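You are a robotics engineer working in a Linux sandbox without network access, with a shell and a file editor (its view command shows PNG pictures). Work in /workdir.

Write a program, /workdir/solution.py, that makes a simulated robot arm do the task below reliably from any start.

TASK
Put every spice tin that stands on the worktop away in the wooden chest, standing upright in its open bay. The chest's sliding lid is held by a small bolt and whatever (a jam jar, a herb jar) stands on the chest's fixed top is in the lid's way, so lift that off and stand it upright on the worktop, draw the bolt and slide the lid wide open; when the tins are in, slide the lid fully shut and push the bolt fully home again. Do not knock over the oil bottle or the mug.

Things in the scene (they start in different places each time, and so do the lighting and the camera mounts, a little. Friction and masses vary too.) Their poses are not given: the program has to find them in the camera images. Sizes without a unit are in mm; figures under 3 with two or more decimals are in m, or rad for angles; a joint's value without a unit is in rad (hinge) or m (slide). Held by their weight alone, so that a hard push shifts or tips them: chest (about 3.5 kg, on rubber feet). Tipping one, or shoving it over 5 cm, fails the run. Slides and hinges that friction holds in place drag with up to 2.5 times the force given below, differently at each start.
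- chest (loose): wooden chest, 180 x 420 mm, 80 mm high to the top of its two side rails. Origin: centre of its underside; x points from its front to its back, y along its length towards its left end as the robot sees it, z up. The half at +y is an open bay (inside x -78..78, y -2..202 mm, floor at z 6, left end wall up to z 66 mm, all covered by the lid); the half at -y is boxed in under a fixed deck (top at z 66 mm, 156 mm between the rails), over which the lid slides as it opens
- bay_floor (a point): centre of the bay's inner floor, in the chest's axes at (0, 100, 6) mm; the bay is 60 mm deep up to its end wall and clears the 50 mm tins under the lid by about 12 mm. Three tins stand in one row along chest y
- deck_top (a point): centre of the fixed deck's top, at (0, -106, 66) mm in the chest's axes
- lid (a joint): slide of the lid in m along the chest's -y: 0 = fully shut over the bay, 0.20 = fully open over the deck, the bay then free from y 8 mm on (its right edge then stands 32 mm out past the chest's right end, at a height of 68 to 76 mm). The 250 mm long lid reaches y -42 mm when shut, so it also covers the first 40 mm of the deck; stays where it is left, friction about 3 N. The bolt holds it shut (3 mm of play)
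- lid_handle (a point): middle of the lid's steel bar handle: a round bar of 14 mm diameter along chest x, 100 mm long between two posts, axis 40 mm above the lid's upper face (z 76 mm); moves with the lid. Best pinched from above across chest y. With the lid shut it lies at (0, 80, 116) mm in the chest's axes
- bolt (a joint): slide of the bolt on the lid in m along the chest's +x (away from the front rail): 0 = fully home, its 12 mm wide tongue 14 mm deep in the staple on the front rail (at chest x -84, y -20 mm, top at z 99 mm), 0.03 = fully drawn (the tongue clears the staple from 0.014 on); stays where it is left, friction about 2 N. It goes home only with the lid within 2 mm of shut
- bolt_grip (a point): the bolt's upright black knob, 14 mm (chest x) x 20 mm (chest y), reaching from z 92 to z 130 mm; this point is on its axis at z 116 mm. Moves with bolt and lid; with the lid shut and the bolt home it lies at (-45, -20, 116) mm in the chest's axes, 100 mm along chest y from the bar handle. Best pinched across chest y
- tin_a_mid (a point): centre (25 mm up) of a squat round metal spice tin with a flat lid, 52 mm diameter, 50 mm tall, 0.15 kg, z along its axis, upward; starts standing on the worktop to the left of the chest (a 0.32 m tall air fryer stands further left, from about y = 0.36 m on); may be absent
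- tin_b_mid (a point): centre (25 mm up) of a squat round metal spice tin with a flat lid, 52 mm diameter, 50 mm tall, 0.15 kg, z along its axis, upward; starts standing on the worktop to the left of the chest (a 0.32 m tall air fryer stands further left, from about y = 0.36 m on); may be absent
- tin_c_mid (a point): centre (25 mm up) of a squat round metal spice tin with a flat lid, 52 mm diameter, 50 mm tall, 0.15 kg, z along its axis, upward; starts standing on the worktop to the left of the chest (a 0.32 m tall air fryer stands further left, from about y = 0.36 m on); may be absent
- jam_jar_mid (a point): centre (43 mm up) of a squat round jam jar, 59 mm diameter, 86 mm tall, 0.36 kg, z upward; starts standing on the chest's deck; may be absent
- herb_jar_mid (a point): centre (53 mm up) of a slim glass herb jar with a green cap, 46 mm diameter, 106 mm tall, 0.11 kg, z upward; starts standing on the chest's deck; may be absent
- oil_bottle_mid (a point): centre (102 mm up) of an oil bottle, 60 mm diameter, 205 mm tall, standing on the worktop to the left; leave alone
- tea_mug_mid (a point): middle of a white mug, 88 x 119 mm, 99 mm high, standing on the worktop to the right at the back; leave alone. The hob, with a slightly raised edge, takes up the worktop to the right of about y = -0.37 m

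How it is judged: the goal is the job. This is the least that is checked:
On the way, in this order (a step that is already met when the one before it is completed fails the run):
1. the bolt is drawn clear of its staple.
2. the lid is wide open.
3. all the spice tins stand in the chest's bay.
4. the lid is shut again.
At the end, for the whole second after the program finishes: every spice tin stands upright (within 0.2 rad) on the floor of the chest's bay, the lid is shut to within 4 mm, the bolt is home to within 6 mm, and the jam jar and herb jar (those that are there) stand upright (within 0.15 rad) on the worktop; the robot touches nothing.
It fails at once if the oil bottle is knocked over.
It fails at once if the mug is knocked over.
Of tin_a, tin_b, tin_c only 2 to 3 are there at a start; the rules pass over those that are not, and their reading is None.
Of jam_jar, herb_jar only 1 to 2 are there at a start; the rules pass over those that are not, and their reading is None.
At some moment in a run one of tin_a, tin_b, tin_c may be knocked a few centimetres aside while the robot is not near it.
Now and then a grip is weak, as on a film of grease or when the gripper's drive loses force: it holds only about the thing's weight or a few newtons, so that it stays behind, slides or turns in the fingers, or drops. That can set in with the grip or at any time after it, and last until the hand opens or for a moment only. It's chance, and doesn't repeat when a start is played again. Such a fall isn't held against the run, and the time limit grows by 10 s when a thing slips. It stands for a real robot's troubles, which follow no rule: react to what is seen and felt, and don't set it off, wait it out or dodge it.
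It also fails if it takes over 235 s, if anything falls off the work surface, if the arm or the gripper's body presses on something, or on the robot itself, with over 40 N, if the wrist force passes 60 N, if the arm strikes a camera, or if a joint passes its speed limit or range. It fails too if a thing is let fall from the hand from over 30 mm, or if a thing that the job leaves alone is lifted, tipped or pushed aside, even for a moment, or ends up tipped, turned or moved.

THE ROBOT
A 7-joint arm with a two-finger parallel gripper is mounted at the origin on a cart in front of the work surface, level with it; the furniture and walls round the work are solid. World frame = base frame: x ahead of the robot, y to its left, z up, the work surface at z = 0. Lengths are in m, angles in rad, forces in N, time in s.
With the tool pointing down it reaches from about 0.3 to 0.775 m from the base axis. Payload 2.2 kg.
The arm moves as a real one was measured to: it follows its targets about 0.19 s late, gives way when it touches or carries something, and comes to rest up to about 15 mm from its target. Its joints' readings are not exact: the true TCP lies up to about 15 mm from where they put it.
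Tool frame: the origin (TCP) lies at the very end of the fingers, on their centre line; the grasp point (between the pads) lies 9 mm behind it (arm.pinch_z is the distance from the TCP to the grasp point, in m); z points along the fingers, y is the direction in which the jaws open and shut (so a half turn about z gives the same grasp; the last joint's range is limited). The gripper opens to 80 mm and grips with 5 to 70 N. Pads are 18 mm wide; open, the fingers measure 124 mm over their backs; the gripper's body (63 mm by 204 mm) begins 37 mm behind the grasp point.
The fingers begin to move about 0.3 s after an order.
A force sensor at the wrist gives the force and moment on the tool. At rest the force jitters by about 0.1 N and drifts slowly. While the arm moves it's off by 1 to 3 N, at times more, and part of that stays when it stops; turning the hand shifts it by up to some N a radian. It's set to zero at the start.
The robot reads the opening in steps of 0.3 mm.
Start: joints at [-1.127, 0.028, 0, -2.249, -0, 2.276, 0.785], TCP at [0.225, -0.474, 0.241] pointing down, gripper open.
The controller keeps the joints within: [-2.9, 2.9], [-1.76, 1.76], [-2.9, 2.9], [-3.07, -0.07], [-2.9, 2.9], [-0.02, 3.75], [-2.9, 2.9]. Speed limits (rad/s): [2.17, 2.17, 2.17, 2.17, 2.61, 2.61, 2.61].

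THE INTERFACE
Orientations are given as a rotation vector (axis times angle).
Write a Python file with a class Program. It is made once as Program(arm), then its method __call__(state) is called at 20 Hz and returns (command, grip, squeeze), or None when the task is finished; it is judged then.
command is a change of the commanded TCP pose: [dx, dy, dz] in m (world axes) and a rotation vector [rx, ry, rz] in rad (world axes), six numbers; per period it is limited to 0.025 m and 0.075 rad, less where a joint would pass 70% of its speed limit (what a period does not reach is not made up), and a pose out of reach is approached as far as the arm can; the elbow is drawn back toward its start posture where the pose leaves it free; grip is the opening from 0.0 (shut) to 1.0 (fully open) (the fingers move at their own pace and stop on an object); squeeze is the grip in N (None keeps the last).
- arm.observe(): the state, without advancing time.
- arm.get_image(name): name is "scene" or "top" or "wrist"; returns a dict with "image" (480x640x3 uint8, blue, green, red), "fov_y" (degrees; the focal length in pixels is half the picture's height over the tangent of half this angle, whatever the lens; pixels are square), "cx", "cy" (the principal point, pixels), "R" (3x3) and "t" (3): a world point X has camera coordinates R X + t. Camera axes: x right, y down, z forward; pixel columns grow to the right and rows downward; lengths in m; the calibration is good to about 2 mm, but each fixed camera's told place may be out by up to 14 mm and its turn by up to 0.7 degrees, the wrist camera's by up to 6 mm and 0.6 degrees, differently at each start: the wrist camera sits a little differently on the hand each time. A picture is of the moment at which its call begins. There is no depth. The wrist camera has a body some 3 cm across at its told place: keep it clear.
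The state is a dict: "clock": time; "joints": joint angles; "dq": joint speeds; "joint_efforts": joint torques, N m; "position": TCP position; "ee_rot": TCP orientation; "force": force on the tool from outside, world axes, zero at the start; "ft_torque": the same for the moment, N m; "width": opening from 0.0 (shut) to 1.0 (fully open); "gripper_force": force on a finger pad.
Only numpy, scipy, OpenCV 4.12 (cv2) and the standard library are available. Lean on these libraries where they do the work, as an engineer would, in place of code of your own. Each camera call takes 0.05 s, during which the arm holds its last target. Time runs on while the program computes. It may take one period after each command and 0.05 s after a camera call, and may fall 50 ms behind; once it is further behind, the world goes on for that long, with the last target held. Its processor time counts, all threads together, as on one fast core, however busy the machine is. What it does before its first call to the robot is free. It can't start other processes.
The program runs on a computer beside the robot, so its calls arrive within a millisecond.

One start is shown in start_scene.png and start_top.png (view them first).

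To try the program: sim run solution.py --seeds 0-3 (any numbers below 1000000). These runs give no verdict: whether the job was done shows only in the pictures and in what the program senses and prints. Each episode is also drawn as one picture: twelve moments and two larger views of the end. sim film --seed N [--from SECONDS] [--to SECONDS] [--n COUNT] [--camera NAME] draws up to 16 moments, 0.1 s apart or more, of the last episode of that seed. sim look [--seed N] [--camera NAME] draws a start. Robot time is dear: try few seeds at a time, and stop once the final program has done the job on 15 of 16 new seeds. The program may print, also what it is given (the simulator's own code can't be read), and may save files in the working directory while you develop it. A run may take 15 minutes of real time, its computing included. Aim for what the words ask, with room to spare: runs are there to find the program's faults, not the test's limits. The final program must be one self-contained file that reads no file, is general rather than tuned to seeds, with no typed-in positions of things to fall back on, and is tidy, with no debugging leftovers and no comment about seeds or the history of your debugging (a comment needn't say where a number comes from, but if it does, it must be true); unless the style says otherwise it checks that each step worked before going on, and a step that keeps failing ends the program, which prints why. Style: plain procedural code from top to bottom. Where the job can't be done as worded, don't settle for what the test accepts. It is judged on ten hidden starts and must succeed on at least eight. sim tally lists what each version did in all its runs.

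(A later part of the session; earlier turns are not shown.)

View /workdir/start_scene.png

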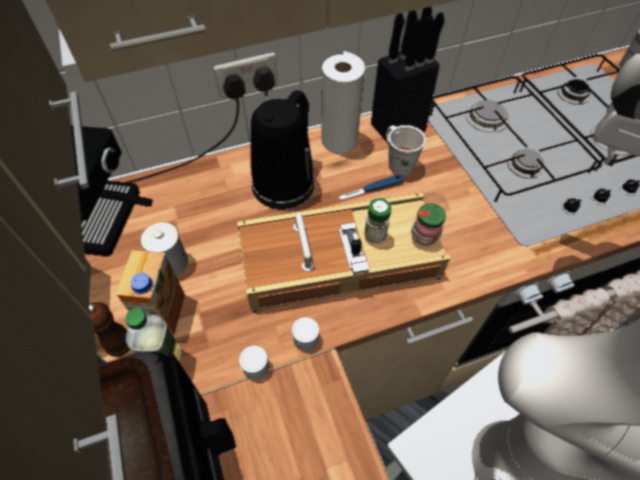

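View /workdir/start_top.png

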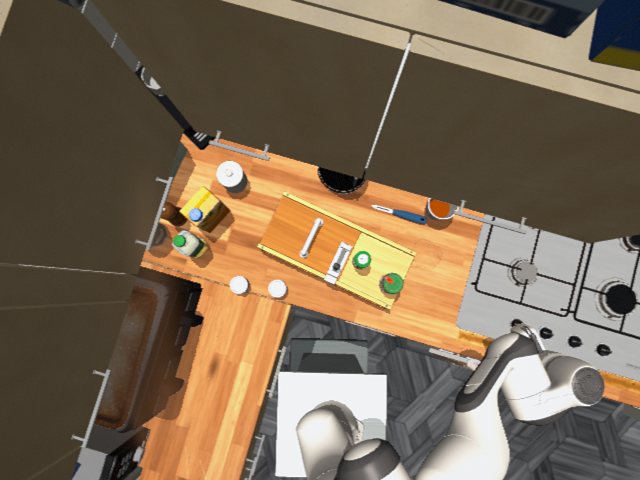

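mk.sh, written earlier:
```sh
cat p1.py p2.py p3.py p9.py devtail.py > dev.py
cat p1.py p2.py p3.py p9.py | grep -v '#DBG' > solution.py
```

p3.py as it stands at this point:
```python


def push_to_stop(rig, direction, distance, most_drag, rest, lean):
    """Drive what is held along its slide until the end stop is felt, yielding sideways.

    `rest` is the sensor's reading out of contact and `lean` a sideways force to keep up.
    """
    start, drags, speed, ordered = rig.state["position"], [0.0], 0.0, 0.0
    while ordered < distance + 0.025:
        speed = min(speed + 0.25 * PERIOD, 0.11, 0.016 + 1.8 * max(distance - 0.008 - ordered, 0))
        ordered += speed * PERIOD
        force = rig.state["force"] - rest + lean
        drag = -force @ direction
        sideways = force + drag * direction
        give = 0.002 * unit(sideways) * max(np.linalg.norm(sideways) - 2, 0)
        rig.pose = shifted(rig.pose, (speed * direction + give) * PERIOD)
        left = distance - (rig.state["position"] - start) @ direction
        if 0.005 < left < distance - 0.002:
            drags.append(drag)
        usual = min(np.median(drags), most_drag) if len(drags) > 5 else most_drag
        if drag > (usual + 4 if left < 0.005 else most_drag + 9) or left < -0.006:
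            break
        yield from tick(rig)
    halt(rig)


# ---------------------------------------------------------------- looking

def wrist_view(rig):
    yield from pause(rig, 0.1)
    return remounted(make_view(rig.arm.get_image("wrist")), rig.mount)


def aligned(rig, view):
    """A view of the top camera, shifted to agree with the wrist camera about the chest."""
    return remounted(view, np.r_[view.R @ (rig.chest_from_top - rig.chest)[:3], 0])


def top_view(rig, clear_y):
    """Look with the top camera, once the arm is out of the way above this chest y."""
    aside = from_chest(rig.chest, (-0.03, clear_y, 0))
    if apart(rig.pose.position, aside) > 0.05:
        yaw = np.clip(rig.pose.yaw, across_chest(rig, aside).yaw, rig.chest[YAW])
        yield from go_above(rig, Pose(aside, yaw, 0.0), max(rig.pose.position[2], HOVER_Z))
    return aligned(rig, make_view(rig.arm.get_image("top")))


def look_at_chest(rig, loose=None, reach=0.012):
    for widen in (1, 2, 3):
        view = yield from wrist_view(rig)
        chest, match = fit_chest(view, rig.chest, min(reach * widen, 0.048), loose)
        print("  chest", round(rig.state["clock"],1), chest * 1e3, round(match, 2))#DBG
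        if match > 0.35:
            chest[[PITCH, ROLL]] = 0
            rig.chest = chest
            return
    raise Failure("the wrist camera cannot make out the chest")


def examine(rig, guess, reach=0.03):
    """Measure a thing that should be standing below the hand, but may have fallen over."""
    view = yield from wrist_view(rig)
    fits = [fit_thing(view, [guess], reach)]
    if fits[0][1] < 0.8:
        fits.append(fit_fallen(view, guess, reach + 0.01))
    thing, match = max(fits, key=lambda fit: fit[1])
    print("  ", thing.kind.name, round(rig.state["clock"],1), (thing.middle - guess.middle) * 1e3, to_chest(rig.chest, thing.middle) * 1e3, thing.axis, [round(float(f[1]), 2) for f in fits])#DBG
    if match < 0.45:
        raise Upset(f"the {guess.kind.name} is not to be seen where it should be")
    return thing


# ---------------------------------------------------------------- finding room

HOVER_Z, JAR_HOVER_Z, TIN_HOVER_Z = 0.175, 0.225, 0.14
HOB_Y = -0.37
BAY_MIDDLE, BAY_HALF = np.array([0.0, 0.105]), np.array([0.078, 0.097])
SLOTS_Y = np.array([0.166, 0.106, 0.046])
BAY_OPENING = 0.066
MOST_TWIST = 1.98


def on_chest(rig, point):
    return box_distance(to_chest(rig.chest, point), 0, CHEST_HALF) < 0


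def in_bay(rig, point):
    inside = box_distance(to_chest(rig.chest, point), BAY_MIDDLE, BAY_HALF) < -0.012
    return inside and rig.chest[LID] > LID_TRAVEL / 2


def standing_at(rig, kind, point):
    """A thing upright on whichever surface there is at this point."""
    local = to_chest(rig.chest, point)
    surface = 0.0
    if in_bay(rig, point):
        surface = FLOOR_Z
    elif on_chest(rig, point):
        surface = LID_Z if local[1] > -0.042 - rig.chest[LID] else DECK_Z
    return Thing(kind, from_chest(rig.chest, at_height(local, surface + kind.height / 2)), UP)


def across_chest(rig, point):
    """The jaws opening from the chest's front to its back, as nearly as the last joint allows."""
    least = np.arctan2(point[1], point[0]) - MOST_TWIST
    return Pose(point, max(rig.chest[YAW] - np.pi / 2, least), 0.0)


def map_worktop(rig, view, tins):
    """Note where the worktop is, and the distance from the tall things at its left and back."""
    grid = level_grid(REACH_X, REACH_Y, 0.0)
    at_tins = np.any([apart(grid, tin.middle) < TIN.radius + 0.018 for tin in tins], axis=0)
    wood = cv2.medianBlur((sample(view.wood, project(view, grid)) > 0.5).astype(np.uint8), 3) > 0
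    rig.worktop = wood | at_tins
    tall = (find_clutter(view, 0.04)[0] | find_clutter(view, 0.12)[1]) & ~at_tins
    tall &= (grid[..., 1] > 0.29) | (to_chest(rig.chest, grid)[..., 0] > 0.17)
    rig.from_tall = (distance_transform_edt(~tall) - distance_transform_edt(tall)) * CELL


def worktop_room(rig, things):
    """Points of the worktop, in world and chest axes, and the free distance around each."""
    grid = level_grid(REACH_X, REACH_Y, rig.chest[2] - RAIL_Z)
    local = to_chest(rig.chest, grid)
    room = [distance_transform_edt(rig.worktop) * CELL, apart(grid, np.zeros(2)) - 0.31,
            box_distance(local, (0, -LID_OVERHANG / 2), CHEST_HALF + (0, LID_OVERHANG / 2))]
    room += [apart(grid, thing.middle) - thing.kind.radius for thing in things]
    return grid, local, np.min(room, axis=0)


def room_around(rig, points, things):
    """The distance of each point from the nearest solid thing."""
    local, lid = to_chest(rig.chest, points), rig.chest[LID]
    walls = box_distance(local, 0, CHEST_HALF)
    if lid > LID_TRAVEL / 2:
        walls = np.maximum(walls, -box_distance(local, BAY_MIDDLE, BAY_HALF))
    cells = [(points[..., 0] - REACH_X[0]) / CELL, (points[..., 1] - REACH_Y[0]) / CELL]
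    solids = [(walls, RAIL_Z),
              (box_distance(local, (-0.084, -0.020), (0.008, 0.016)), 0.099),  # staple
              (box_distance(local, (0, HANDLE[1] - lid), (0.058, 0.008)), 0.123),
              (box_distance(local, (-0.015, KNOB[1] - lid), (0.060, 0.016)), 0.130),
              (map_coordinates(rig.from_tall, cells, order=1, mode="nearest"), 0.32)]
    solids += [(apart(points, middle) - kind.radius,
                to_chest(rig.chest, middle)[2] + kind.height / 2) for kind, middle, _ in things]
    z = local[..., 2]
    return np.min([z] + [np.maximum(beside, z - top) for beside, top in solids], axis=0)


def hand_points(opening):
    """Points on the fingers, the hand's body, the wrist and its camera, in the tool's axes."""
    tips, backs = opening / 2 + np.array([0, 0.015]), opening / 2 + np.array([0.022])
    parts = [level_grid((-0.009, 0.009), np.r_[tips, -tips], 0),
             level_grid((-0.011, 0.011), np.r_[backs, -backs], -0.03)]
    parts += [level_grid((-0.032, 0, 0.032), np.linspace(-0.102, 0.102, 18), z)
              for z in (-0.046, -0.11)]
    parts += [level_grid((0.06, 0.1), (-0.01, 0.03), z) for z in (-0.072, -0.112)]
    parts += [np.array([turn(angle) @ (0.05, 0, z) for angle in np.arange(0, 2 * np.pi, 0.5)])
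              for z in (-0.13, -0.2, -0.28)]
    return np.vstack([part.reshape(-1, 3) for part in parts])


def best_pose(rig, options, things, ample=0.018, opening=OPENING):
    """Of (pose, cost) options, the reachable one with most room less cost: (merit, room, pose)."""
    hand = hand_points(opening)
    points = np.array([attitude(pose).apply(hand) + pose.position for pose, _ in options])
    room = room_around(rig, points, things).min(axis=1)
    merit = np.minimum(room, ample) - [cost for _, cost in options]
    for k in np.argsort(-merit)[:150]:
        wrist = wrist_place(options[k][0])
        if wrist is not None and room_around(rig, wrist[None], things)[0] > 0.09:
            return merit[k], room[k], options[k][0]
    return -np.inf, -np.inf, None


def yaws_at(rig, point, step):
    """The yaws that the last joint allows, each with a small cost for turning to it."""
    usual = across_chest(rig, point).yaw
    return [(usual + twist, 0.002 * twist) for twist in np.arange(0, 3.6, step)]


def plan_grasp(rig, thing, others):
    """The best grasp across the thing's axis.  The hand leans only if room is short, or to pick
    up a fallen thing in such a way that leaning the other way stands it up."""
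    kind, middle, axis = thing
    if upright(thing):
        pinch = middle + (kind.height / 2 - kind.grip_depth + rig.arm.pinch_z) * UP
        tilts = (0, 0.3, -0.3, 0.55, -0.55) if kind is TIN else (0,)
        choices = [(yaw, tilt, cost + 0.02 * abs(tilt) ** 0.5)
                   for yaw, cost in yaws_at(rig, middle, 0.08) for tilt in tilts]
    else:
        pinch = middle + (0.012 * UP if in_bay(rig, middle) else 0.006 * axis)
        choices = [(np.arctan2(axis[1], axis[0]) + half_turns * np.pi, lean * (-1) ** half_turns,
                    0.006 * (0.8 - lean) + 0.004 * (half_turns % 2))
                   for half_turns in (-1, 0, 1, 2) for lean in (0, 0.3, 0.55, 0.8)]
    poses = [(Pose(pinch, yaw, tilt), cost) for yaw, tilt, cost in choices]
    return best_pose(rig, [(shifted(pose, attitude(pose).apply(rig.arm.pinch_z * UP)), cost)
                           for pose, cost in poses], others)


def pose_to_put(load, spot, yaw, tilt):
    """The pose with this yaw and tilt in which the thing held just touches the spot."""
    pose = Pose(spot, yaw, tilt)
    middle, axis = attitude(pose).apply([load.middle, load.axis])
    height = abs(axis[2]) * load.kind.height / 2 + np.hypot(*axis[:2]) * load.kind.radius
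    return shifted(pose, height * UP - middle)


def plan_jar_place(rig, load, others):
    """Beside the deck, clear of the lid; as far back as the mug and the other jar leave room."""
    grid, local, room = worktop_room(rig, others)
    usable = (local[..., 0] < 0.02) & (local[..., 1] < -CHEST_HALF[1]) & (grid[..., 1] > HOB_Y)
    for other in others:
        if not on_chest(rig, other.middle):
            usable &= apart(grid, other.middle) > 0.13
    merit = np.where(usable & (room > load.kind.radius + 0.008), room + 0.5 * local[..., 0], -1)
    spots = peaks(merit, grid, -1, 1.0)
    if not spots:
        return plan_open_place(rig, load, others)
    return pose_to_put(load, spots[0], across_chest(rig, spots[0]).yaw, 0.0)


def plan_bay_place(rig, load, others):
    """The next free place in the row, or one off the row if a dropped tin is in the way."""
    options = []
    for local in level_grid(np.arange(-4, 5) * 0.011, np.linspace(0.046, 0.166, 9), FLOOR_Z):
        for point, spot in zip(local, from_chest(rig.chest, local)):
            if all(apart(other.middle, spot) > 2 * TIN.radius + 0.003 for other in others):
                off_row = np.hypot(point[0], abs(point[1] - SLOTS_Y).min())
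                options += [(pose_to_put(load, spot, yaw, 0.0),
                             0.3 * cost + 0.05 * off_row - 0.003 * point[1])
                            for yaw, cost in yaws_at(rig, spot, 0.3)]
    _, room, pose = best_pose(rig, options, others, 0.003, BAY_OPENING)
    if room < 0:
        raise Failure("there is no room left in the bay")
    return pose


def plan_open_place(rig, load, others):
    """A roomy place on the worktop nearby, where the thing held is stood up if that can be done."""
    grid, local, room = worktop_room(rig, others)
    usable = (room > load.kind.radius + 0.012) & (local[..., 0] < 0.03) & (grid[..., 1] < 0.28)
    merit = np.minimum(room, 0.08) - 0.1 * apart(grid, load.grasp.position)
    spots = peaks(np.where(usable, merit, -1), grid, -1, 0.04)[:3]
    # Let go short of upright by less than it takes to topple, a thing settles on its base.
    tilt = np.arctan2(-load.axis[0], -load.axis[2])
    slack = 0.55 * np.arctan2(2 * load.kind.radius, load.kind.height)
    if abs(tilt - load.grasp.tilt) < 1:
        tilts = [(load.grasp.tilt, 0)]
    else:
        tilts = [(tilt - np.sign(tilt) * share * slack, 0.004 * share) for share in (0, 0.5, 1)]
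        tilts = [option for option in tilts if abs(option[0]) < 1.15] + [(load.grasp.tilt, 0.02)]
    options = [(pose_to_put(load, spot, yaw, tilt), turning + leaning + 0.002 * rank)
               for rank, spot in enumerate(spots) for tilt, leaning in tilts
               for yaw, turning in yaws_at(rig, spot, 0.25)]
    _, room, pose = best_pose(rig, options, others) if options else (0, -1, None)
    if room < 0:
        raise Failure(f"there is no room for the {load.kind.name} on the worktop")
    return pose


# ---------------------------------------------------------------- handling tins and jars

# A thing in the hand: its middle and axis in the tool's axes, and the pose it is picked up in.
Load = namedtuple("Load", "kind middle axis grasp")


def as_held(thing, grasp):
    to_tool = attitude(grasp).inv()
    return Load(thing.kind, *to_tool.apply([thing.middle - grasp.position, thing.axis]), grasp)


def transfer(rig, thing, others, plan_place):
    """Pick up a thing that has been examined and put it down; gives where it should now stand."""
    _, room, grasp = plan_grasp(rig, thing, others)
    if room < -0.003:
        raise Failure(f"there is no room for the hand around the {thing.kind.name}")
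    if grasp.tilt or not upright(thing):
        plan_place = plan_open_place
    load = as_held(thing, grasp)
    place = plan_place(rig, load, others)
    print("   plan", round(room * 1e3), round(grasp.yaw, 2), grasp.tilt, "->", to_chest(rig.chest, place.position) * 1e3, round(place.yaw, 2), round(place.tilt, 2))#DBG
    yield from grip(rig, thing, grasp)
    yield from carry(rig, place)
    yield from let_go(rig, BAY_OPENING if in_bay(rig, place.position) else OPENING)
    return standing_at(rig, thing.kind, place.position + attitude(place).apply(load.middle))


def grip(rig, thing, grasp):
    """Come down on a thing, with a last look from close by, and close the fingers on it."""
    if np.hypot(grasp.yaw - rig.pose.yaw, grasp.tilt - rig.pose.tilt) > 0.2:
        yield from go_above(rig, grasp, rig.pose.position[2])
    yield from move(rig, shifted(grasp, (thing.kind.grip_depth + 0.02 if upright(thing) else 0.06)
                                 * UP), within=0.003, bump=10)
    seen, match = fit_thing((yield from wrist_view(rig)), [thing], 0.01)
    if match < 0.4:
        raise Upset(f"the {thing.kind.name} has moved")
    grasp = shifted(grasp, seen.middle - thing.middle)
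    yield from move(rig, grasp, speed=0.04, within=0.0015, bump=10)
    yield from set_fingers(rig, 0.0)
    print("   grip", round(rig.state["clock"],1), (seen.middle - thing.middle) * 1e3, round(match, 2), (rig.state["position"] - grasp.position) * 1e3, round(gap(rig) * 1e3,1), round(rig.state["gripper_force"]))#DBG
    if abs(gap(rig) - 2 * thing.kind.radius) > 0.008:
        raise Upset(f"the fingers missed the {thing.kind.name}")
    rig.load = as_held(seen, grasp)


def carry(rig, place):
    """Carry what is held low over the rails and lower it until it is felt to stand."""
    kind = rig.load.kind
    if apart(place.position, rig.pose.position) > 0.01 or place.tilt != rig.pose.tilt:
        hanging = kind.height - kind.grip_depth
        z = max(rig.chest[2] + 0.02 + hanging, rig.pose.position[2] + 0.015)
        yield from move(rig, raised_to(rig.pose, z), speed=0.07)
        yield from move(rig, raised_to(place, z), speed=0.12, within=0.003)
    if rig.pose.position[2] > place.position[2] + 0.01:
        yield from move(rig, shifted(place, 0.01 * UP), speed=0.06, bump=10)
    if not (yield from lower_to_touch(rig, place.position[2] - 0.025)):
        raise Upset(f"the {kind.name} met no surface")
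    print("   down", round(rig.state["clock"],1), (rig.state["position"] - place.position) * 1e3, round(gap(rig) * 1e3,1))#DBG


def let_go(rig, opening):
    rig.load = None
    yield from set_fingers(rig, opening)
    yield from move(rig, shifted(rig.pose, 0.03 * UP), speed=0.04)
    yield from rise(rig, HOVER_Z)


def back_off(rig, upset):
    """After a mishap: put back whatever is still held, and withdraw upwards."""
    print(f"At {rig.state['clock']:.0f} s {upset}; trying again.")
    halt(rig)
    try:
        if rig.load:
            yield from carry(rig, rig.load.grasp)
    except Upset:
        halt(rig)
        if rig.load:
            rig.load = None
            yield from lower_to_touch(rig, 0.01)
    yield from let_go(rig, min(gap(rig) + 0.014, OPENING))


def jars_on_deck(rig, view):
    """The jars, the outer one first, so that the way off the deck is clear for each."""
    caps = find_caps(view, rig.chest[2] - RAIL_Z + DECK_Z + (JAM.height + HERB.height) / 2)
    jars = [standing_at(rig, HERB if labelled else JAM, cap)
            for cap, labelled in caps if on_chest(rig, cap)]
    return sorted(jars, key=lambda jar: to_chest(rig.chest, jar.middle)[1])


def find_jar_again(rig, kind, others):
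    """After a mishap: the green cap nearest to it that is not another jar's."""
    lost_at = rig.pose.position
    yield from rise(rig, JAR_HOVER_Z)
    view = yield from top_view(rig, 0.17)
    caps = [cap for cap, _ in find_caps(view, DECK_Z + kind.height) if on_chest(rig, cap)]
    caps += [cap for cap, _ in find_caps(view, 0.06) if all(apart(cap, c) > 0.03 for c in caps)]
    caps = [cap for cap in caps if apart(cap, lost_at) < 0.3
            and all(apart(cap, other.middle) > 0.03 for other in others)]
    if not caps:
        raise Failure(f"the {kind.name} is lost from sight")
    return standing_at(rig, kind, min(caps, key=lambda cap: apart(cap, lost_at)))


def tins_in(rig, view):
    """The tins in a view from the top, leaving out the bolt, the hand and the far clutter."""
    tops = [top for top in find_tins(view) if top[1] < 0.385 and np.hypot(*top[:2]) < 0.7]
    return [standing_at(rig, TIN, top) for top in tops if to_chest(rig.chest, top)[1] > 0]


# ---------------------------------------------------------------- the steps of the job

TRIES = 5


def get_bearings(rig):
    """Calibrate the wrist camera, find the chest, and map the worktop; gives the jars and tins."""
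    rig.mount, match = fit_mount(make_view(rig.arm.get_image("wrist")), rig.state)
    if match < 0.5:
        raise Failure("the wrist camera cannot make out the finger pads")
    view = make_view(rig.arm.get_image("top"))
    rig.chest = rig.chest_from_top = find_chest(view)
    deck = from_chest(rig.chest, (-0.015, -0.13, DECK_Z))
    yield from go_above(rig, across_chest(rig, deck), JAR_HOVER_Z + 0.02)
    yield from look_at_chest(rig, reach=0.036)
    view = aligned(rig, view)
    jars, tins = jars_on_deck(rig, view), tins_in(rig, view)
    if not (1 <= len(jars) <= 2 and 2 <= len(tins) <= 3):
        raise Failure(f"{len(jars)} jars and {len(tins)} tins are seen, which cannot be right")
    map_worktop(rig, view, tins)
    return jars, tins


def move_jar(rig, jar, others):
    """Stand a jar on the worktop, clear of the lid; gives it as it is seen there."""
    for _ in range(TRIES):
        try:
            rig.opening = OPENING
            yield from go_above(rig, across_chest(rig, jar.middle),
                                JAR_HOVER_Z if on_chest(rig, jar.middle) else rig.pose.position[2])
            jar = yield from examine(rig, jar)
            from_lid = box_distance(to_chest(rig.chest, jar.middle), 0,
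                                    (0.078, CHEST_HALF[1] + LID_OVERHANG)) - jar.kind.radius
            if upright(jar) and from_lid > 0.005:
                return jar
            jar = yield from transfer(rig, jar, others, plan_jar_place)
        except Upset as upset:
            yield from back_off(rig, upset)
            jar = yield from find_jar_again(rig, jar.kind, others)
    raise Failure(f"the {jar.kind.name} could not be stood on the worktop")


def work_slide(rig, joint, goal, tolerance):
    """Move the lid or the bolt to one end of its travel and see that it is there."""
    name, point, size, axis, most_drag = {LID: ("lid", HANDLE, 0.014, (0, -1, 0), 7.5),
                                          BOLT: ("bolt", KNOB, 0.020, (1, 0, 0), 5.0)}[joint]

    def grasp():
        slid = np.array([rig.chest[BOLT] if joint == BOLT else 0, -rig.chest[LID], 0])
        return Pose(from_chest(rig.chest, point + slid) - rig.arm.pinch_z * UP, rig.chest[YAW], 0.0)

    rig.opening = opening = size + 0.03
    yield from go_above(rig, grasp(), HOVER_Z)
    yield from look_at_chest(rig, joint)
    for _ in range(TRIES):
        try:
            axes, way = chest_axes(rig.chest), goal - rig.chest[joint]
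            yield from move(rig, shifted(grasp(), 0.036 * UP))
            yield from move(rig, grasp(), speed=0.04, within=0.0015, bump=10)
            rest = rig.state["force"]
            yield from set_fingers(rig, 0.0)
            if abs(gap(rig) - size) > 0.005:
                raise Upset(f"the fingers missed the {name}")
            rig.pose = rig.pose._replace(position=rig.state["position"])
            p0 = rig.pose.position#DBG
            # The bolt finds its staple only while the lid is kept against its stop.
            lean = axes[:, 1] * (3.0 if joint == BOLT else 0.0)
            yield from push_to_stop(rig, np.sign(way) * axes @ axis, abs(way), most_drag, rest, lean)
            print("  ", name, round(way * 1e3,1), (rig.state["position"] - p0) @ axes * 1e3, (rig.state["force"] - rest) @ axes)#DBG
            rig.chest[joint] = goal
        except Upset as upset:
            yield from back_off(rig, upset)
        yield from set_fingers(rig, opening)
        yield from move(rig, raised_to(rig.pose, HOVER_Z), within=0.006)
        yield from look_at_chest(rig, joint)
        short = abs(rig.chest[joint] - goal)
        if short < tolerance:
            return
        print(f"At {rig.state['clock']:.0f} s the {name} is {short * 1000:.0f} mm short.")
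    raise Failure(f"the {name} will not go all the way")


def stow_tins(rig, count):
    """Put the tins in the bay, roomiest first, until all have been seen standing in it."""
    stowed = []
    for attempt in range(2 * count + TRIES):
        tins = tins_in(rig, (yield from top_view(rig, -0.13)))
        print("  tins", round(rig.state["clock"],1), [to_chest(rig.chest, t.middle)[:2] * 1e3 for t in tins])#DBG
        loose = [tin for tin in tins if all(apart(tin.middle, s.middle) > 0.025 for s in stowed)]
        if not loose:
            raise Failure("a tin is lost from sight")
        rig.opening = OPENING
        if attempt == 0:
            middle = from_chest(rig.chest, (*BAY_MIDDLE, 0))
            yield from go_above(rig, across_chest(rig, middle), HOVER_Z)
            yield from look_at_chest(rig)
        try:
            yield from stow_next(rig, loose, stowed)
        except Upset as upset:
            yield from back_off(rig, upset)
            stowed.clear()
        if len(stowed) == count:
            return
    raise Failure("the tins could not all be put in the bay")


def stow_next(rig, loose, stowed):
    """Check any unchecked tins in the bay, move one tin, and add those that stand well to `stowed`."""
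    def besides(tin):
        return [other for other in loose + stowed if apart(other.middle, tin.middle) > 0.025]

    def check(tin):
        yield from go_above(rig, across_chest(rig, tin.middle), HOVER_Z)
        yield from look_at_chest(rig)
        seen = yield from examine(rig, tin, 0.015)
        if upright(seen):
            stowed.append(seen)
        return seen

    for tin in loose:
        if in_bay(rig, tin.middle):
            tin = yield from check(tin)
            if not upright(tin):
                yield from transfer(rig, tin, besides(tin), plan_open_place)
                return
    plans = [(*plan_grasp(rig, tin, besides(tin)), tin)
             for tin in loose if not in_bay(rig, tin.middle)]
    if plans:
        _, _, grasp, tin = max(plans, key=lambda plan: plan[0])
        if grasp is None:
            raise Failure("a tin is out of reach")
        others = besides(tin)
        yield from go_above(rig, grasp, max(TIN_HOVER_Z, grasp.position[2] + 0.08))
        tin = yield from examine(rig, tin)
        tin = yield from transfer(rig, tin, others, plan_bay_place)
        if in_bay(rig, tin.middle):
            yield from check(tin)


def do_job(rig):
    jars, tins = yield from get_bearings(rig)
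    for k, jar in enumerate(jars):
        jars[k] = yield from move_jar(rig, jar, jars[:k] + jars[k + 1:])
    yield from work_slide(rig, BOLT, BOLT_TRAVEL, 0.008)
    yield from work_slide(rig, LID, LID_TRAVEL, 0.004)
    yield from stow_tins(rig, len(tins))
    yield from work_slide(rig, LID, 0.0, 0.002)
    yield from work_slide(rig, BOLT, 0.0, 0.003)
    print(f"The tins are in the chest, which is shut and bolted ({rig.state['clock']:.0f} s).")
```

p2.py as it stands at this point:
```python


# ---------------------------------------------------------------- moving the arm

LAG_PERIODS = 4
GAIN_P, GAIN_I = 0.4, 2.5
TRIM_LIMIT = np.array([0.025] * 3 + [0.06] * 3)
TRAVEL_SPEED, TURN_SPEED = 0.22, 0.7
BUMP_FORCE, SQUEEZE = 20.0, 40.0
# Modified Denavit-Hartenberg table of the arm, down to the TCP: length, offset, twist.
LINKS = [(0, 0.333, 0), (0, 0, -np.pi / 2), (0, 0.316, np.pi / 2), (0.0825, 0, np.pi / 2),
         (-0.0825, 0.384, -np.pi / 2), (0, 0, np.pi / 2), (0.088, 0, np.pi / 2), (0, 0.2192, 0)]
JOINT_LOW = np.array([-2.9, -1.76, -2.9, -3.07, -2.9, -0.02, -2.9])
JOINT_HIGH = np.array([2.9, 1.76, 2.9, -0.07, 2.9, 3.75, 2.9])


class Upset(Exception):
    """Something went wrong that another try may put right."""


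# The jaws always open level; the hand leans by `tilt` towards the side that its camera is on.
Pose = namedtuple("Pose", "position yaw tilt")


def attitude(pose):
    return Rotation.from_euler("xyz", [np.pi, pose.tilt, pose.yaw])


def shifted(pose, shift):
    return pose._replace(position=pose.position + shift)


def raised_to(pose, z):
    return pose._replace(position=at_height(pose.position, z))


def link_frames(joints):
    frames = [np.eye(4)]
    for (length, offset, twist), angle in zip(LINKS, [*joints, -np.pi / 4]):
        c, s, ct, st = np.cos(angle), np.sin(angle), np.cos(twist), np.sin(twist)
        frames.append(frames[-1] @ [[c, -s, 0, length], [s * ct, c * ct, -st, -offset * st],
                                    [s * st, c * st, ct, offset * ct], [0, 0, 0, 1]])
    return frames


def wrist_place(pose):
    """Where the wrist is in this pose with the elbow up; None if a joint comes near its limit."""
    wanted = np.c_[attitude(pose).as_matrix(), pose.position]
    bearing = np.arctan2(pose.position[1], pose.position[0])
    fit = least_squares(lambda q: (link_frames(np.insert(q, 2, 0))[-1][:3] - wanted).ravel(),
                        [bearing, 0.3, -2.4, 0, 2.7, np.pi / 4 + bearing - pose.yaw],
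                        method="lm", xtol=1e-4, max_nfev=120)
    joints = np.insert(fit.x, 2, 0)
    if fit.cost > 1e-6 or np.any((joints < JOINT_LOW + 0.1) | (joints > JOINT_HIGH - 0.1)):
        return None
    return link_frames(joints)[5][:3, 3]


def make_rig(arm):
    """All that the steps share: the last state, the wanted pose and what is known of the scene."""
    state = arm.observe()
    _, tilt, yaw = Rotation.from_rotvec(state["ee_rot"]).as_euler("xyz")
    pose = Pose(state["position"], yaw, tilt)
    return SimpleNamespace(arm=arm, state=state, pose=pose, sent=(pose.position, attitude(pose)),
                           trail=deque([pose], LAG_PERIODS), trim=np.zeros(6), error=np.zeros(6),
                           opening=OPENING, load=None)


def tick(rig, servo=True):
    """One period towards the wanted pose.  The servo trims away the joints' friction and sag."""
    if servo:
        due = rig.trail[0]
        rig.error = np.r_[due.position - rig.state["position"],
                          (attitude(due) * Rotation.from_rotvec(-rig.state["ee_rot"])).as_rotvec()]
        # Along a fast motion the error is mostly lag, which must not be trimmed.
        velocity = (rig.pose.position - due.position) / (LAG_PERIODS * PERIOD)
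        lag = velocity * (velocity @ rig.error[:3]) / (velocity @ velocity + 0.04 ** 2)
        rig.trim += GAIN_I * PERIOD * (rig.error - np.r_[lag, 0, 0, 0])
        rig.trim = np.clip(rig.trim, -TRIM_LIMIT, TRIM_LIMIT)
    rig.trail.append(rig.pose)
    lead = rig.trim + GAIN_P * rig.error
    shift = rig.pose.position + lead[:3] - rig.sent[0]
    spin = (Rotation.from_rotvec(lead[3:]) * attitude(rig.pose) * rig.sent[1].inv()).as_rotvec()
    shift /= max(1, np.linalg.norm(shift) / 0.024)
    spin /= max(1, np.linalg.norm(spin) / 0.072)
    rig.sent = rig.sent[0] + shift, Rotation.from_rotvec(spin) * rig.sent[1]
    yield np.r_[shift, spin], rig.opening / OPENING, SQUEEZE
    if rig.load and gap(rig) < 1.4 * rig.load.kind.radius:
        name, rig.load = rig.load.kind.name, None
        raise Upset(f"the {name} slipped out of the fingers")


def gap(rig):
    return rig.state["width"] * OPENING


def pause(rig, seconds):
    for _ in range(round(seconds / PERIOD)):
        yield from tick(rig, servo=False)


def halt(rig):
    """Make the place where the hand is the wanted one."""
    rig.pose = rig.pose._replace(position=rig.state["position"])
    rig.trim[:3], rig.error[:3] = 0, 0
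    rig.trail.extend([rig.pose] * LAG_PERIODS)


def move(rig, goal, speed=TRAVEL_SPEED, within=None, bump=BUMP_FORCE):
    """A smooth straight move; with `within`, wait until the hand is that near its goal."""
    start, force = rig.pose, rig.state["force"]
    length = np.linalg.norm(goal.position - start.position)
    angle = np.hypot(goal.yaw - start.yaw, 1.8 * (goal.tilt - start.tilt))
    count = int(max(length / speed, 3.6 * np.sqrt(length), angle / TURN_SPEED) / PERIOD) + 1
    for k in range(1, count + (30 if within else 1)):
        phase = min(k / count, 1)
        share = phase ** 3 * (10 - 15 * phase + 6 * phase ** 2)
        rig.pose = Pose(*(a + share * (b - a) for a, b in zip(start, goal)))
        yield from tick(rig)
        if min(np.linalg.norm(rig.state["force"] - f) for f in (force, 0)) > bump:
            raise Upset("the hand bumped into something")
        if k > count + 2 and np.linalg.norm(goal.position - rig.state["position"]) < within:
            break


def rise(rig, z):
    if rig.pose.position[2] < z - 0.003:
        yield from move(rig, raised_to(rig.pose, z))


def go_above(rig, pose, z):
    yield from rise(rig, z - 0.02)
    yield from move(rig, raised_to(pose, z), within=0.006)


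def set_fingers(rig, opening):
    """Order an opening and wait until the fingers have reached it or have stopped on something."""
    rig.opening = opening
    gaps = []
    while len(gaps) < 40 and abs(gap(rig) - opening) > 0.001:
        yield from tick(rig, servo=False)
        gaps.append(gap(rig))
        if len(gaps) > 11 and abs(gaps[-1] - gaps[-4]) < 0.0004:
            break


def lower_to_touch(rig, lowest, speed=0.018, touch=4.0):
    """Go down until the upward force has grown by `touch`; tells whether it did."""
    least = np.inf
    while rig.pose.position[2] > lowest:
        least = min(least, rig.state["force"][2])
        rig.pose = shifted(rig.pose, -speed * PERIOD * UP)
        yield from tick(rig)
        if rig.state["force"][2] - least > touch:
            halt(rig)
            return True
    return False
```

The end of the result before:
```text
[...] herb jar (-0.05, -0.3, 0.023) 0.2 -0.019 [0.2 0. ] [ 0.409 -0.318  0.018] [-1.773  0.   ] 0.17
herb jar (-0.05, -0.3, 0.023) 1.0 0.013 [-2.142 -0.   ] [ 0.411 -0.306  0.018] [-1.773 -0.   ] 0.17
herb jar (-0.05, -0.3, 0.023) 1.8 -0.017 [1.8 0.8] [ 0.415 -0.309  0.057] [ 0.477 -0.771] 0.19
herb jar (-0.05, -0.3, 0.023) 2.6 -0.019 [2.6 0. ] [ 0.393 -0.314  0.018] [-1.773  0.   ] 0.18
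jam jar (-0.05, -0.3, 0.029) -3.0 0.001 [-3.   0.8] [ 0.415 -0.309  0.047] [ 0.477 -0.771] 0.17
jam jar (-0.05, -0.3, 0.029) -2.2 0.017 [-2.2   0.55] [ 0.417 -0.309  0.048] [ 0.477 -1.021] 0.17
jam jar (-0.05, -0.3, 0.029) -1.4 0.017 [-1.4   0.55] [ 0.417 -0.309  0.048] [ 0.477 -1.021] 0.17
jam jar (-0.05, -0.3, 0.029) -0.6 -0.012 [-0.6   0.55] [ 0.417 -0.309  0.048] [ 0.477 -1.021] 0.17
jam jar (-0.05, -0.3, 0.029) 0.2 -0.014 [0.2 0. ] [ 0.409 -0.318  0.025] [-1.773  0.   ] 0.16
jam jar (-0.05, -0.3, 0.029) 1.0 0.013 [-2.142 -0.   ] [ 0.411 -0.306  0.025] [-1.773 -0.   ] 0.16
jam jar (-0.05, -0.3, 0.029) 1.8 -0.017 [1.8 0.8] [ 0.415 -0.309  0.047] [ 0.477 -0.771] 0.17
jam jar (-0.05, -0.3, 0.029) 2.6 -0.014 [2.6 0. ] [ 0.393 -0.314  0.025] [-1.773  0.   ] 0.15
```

```bash
cd /workdir; sed -i 's/MOST_TWIST = 1.98/MOST_TWIST = 1.95/' p3.py; sed -i 's/JOINT_LOW + 0.1)/JOINT_LOW + 0.14)/; s/JOINT_HIGH - 0.1)/JOINT_HIGH - 0.14)/' p2.py; sh mk.sh; time sim run dev.py --seeds 1-4
```

```text
seed 1: stopped at 0.10 s: the program stopped with an error, or used up its computing time (0.1 s)
  peaks (forces smoothed over 0.04 s; joint_speed as a share of its limit): {'wrist_N': 0.04, 'joint_speed': 0.0}
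  printed:
    Traceback (most recent call last):
      File "/workdir/dev.py", line 1151, in __call__
        rig=s.p.rig;s.log.append((st,rig.position.copy(),rig.sent[0].copy(),rig.opening,'/'.join(w[1:-1])))
                                     ^^^^^^^^^^^^
    AttributeError: 'types.SimpleNamespace' object has no attribute 'position'
seed 2: stopped at 0.10 s: the program stopped with an error, or used up its computing time (0.1 s)
  peaks (forces smoothed over 0.04 s; joint_speed as a share of its limit): {'wrist_N': 0.04, 'joint_speed': 0.0}
  printed:
    Traceback (most recent call last):
      File "/workdir/dev.py", line 1151, in __call__
        rig=s.p.rig;s.log.append((st,rig.position.copy(),rig.sent[0].copy(),rig.opening,'/'.join(w[1:-1])))
                                     ^^^^^^^^^^^^
    AttributeError: 'types.SimpleNamespace' object has no attribute 'position'
seed 3: stopped at 0.10 s: the program stopped with an error, or used up its computing time (0.1 s)
  peaks (forces smoothed over 0.04 s; joint_speed as a share of its limit): {'wrist_N': 0.04, 'joint_speed': 0.0}
  printed:
    Traceback (most recent call last):
      File "/workdir/dev.py", line 1151, in __call__
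        rig=s.p.rig;s.log.append((st,rig.position.copy(),rig.sent[0].copy(),rig.opening,'/'.join(w[1:-1])))
                                     ^^^^^^^^^^^^
    AttributeError: 'types.SimpleNamespace' object has no attribute 'position'
seed 4: stopped at 0.10 s: the program stopped with an error, or used up its computing time (0.1 s)
  peaks (forces smoothed over 0.04 s; joint_speed as a share of its limit): {'wrist_N': 0.04, 'joint_speed': 0.0}
  printed:
    Traceback (most recent call last):
      File "/workdir/dev.py", line 1151, in __call__
        rig=s.p.rig;s.log.append((st,rig.position.copy(),rig.sent[0].copy(),rig.opening,'/'.join(w[1:-1])))
                                     ^^^^^^^^^^^^
    AttributeError: 'types.SimpleNamespace' object has no attribute 'position'
4 run

real	0m3.298s
user	0m0.023s
sys	0m0.005s
```

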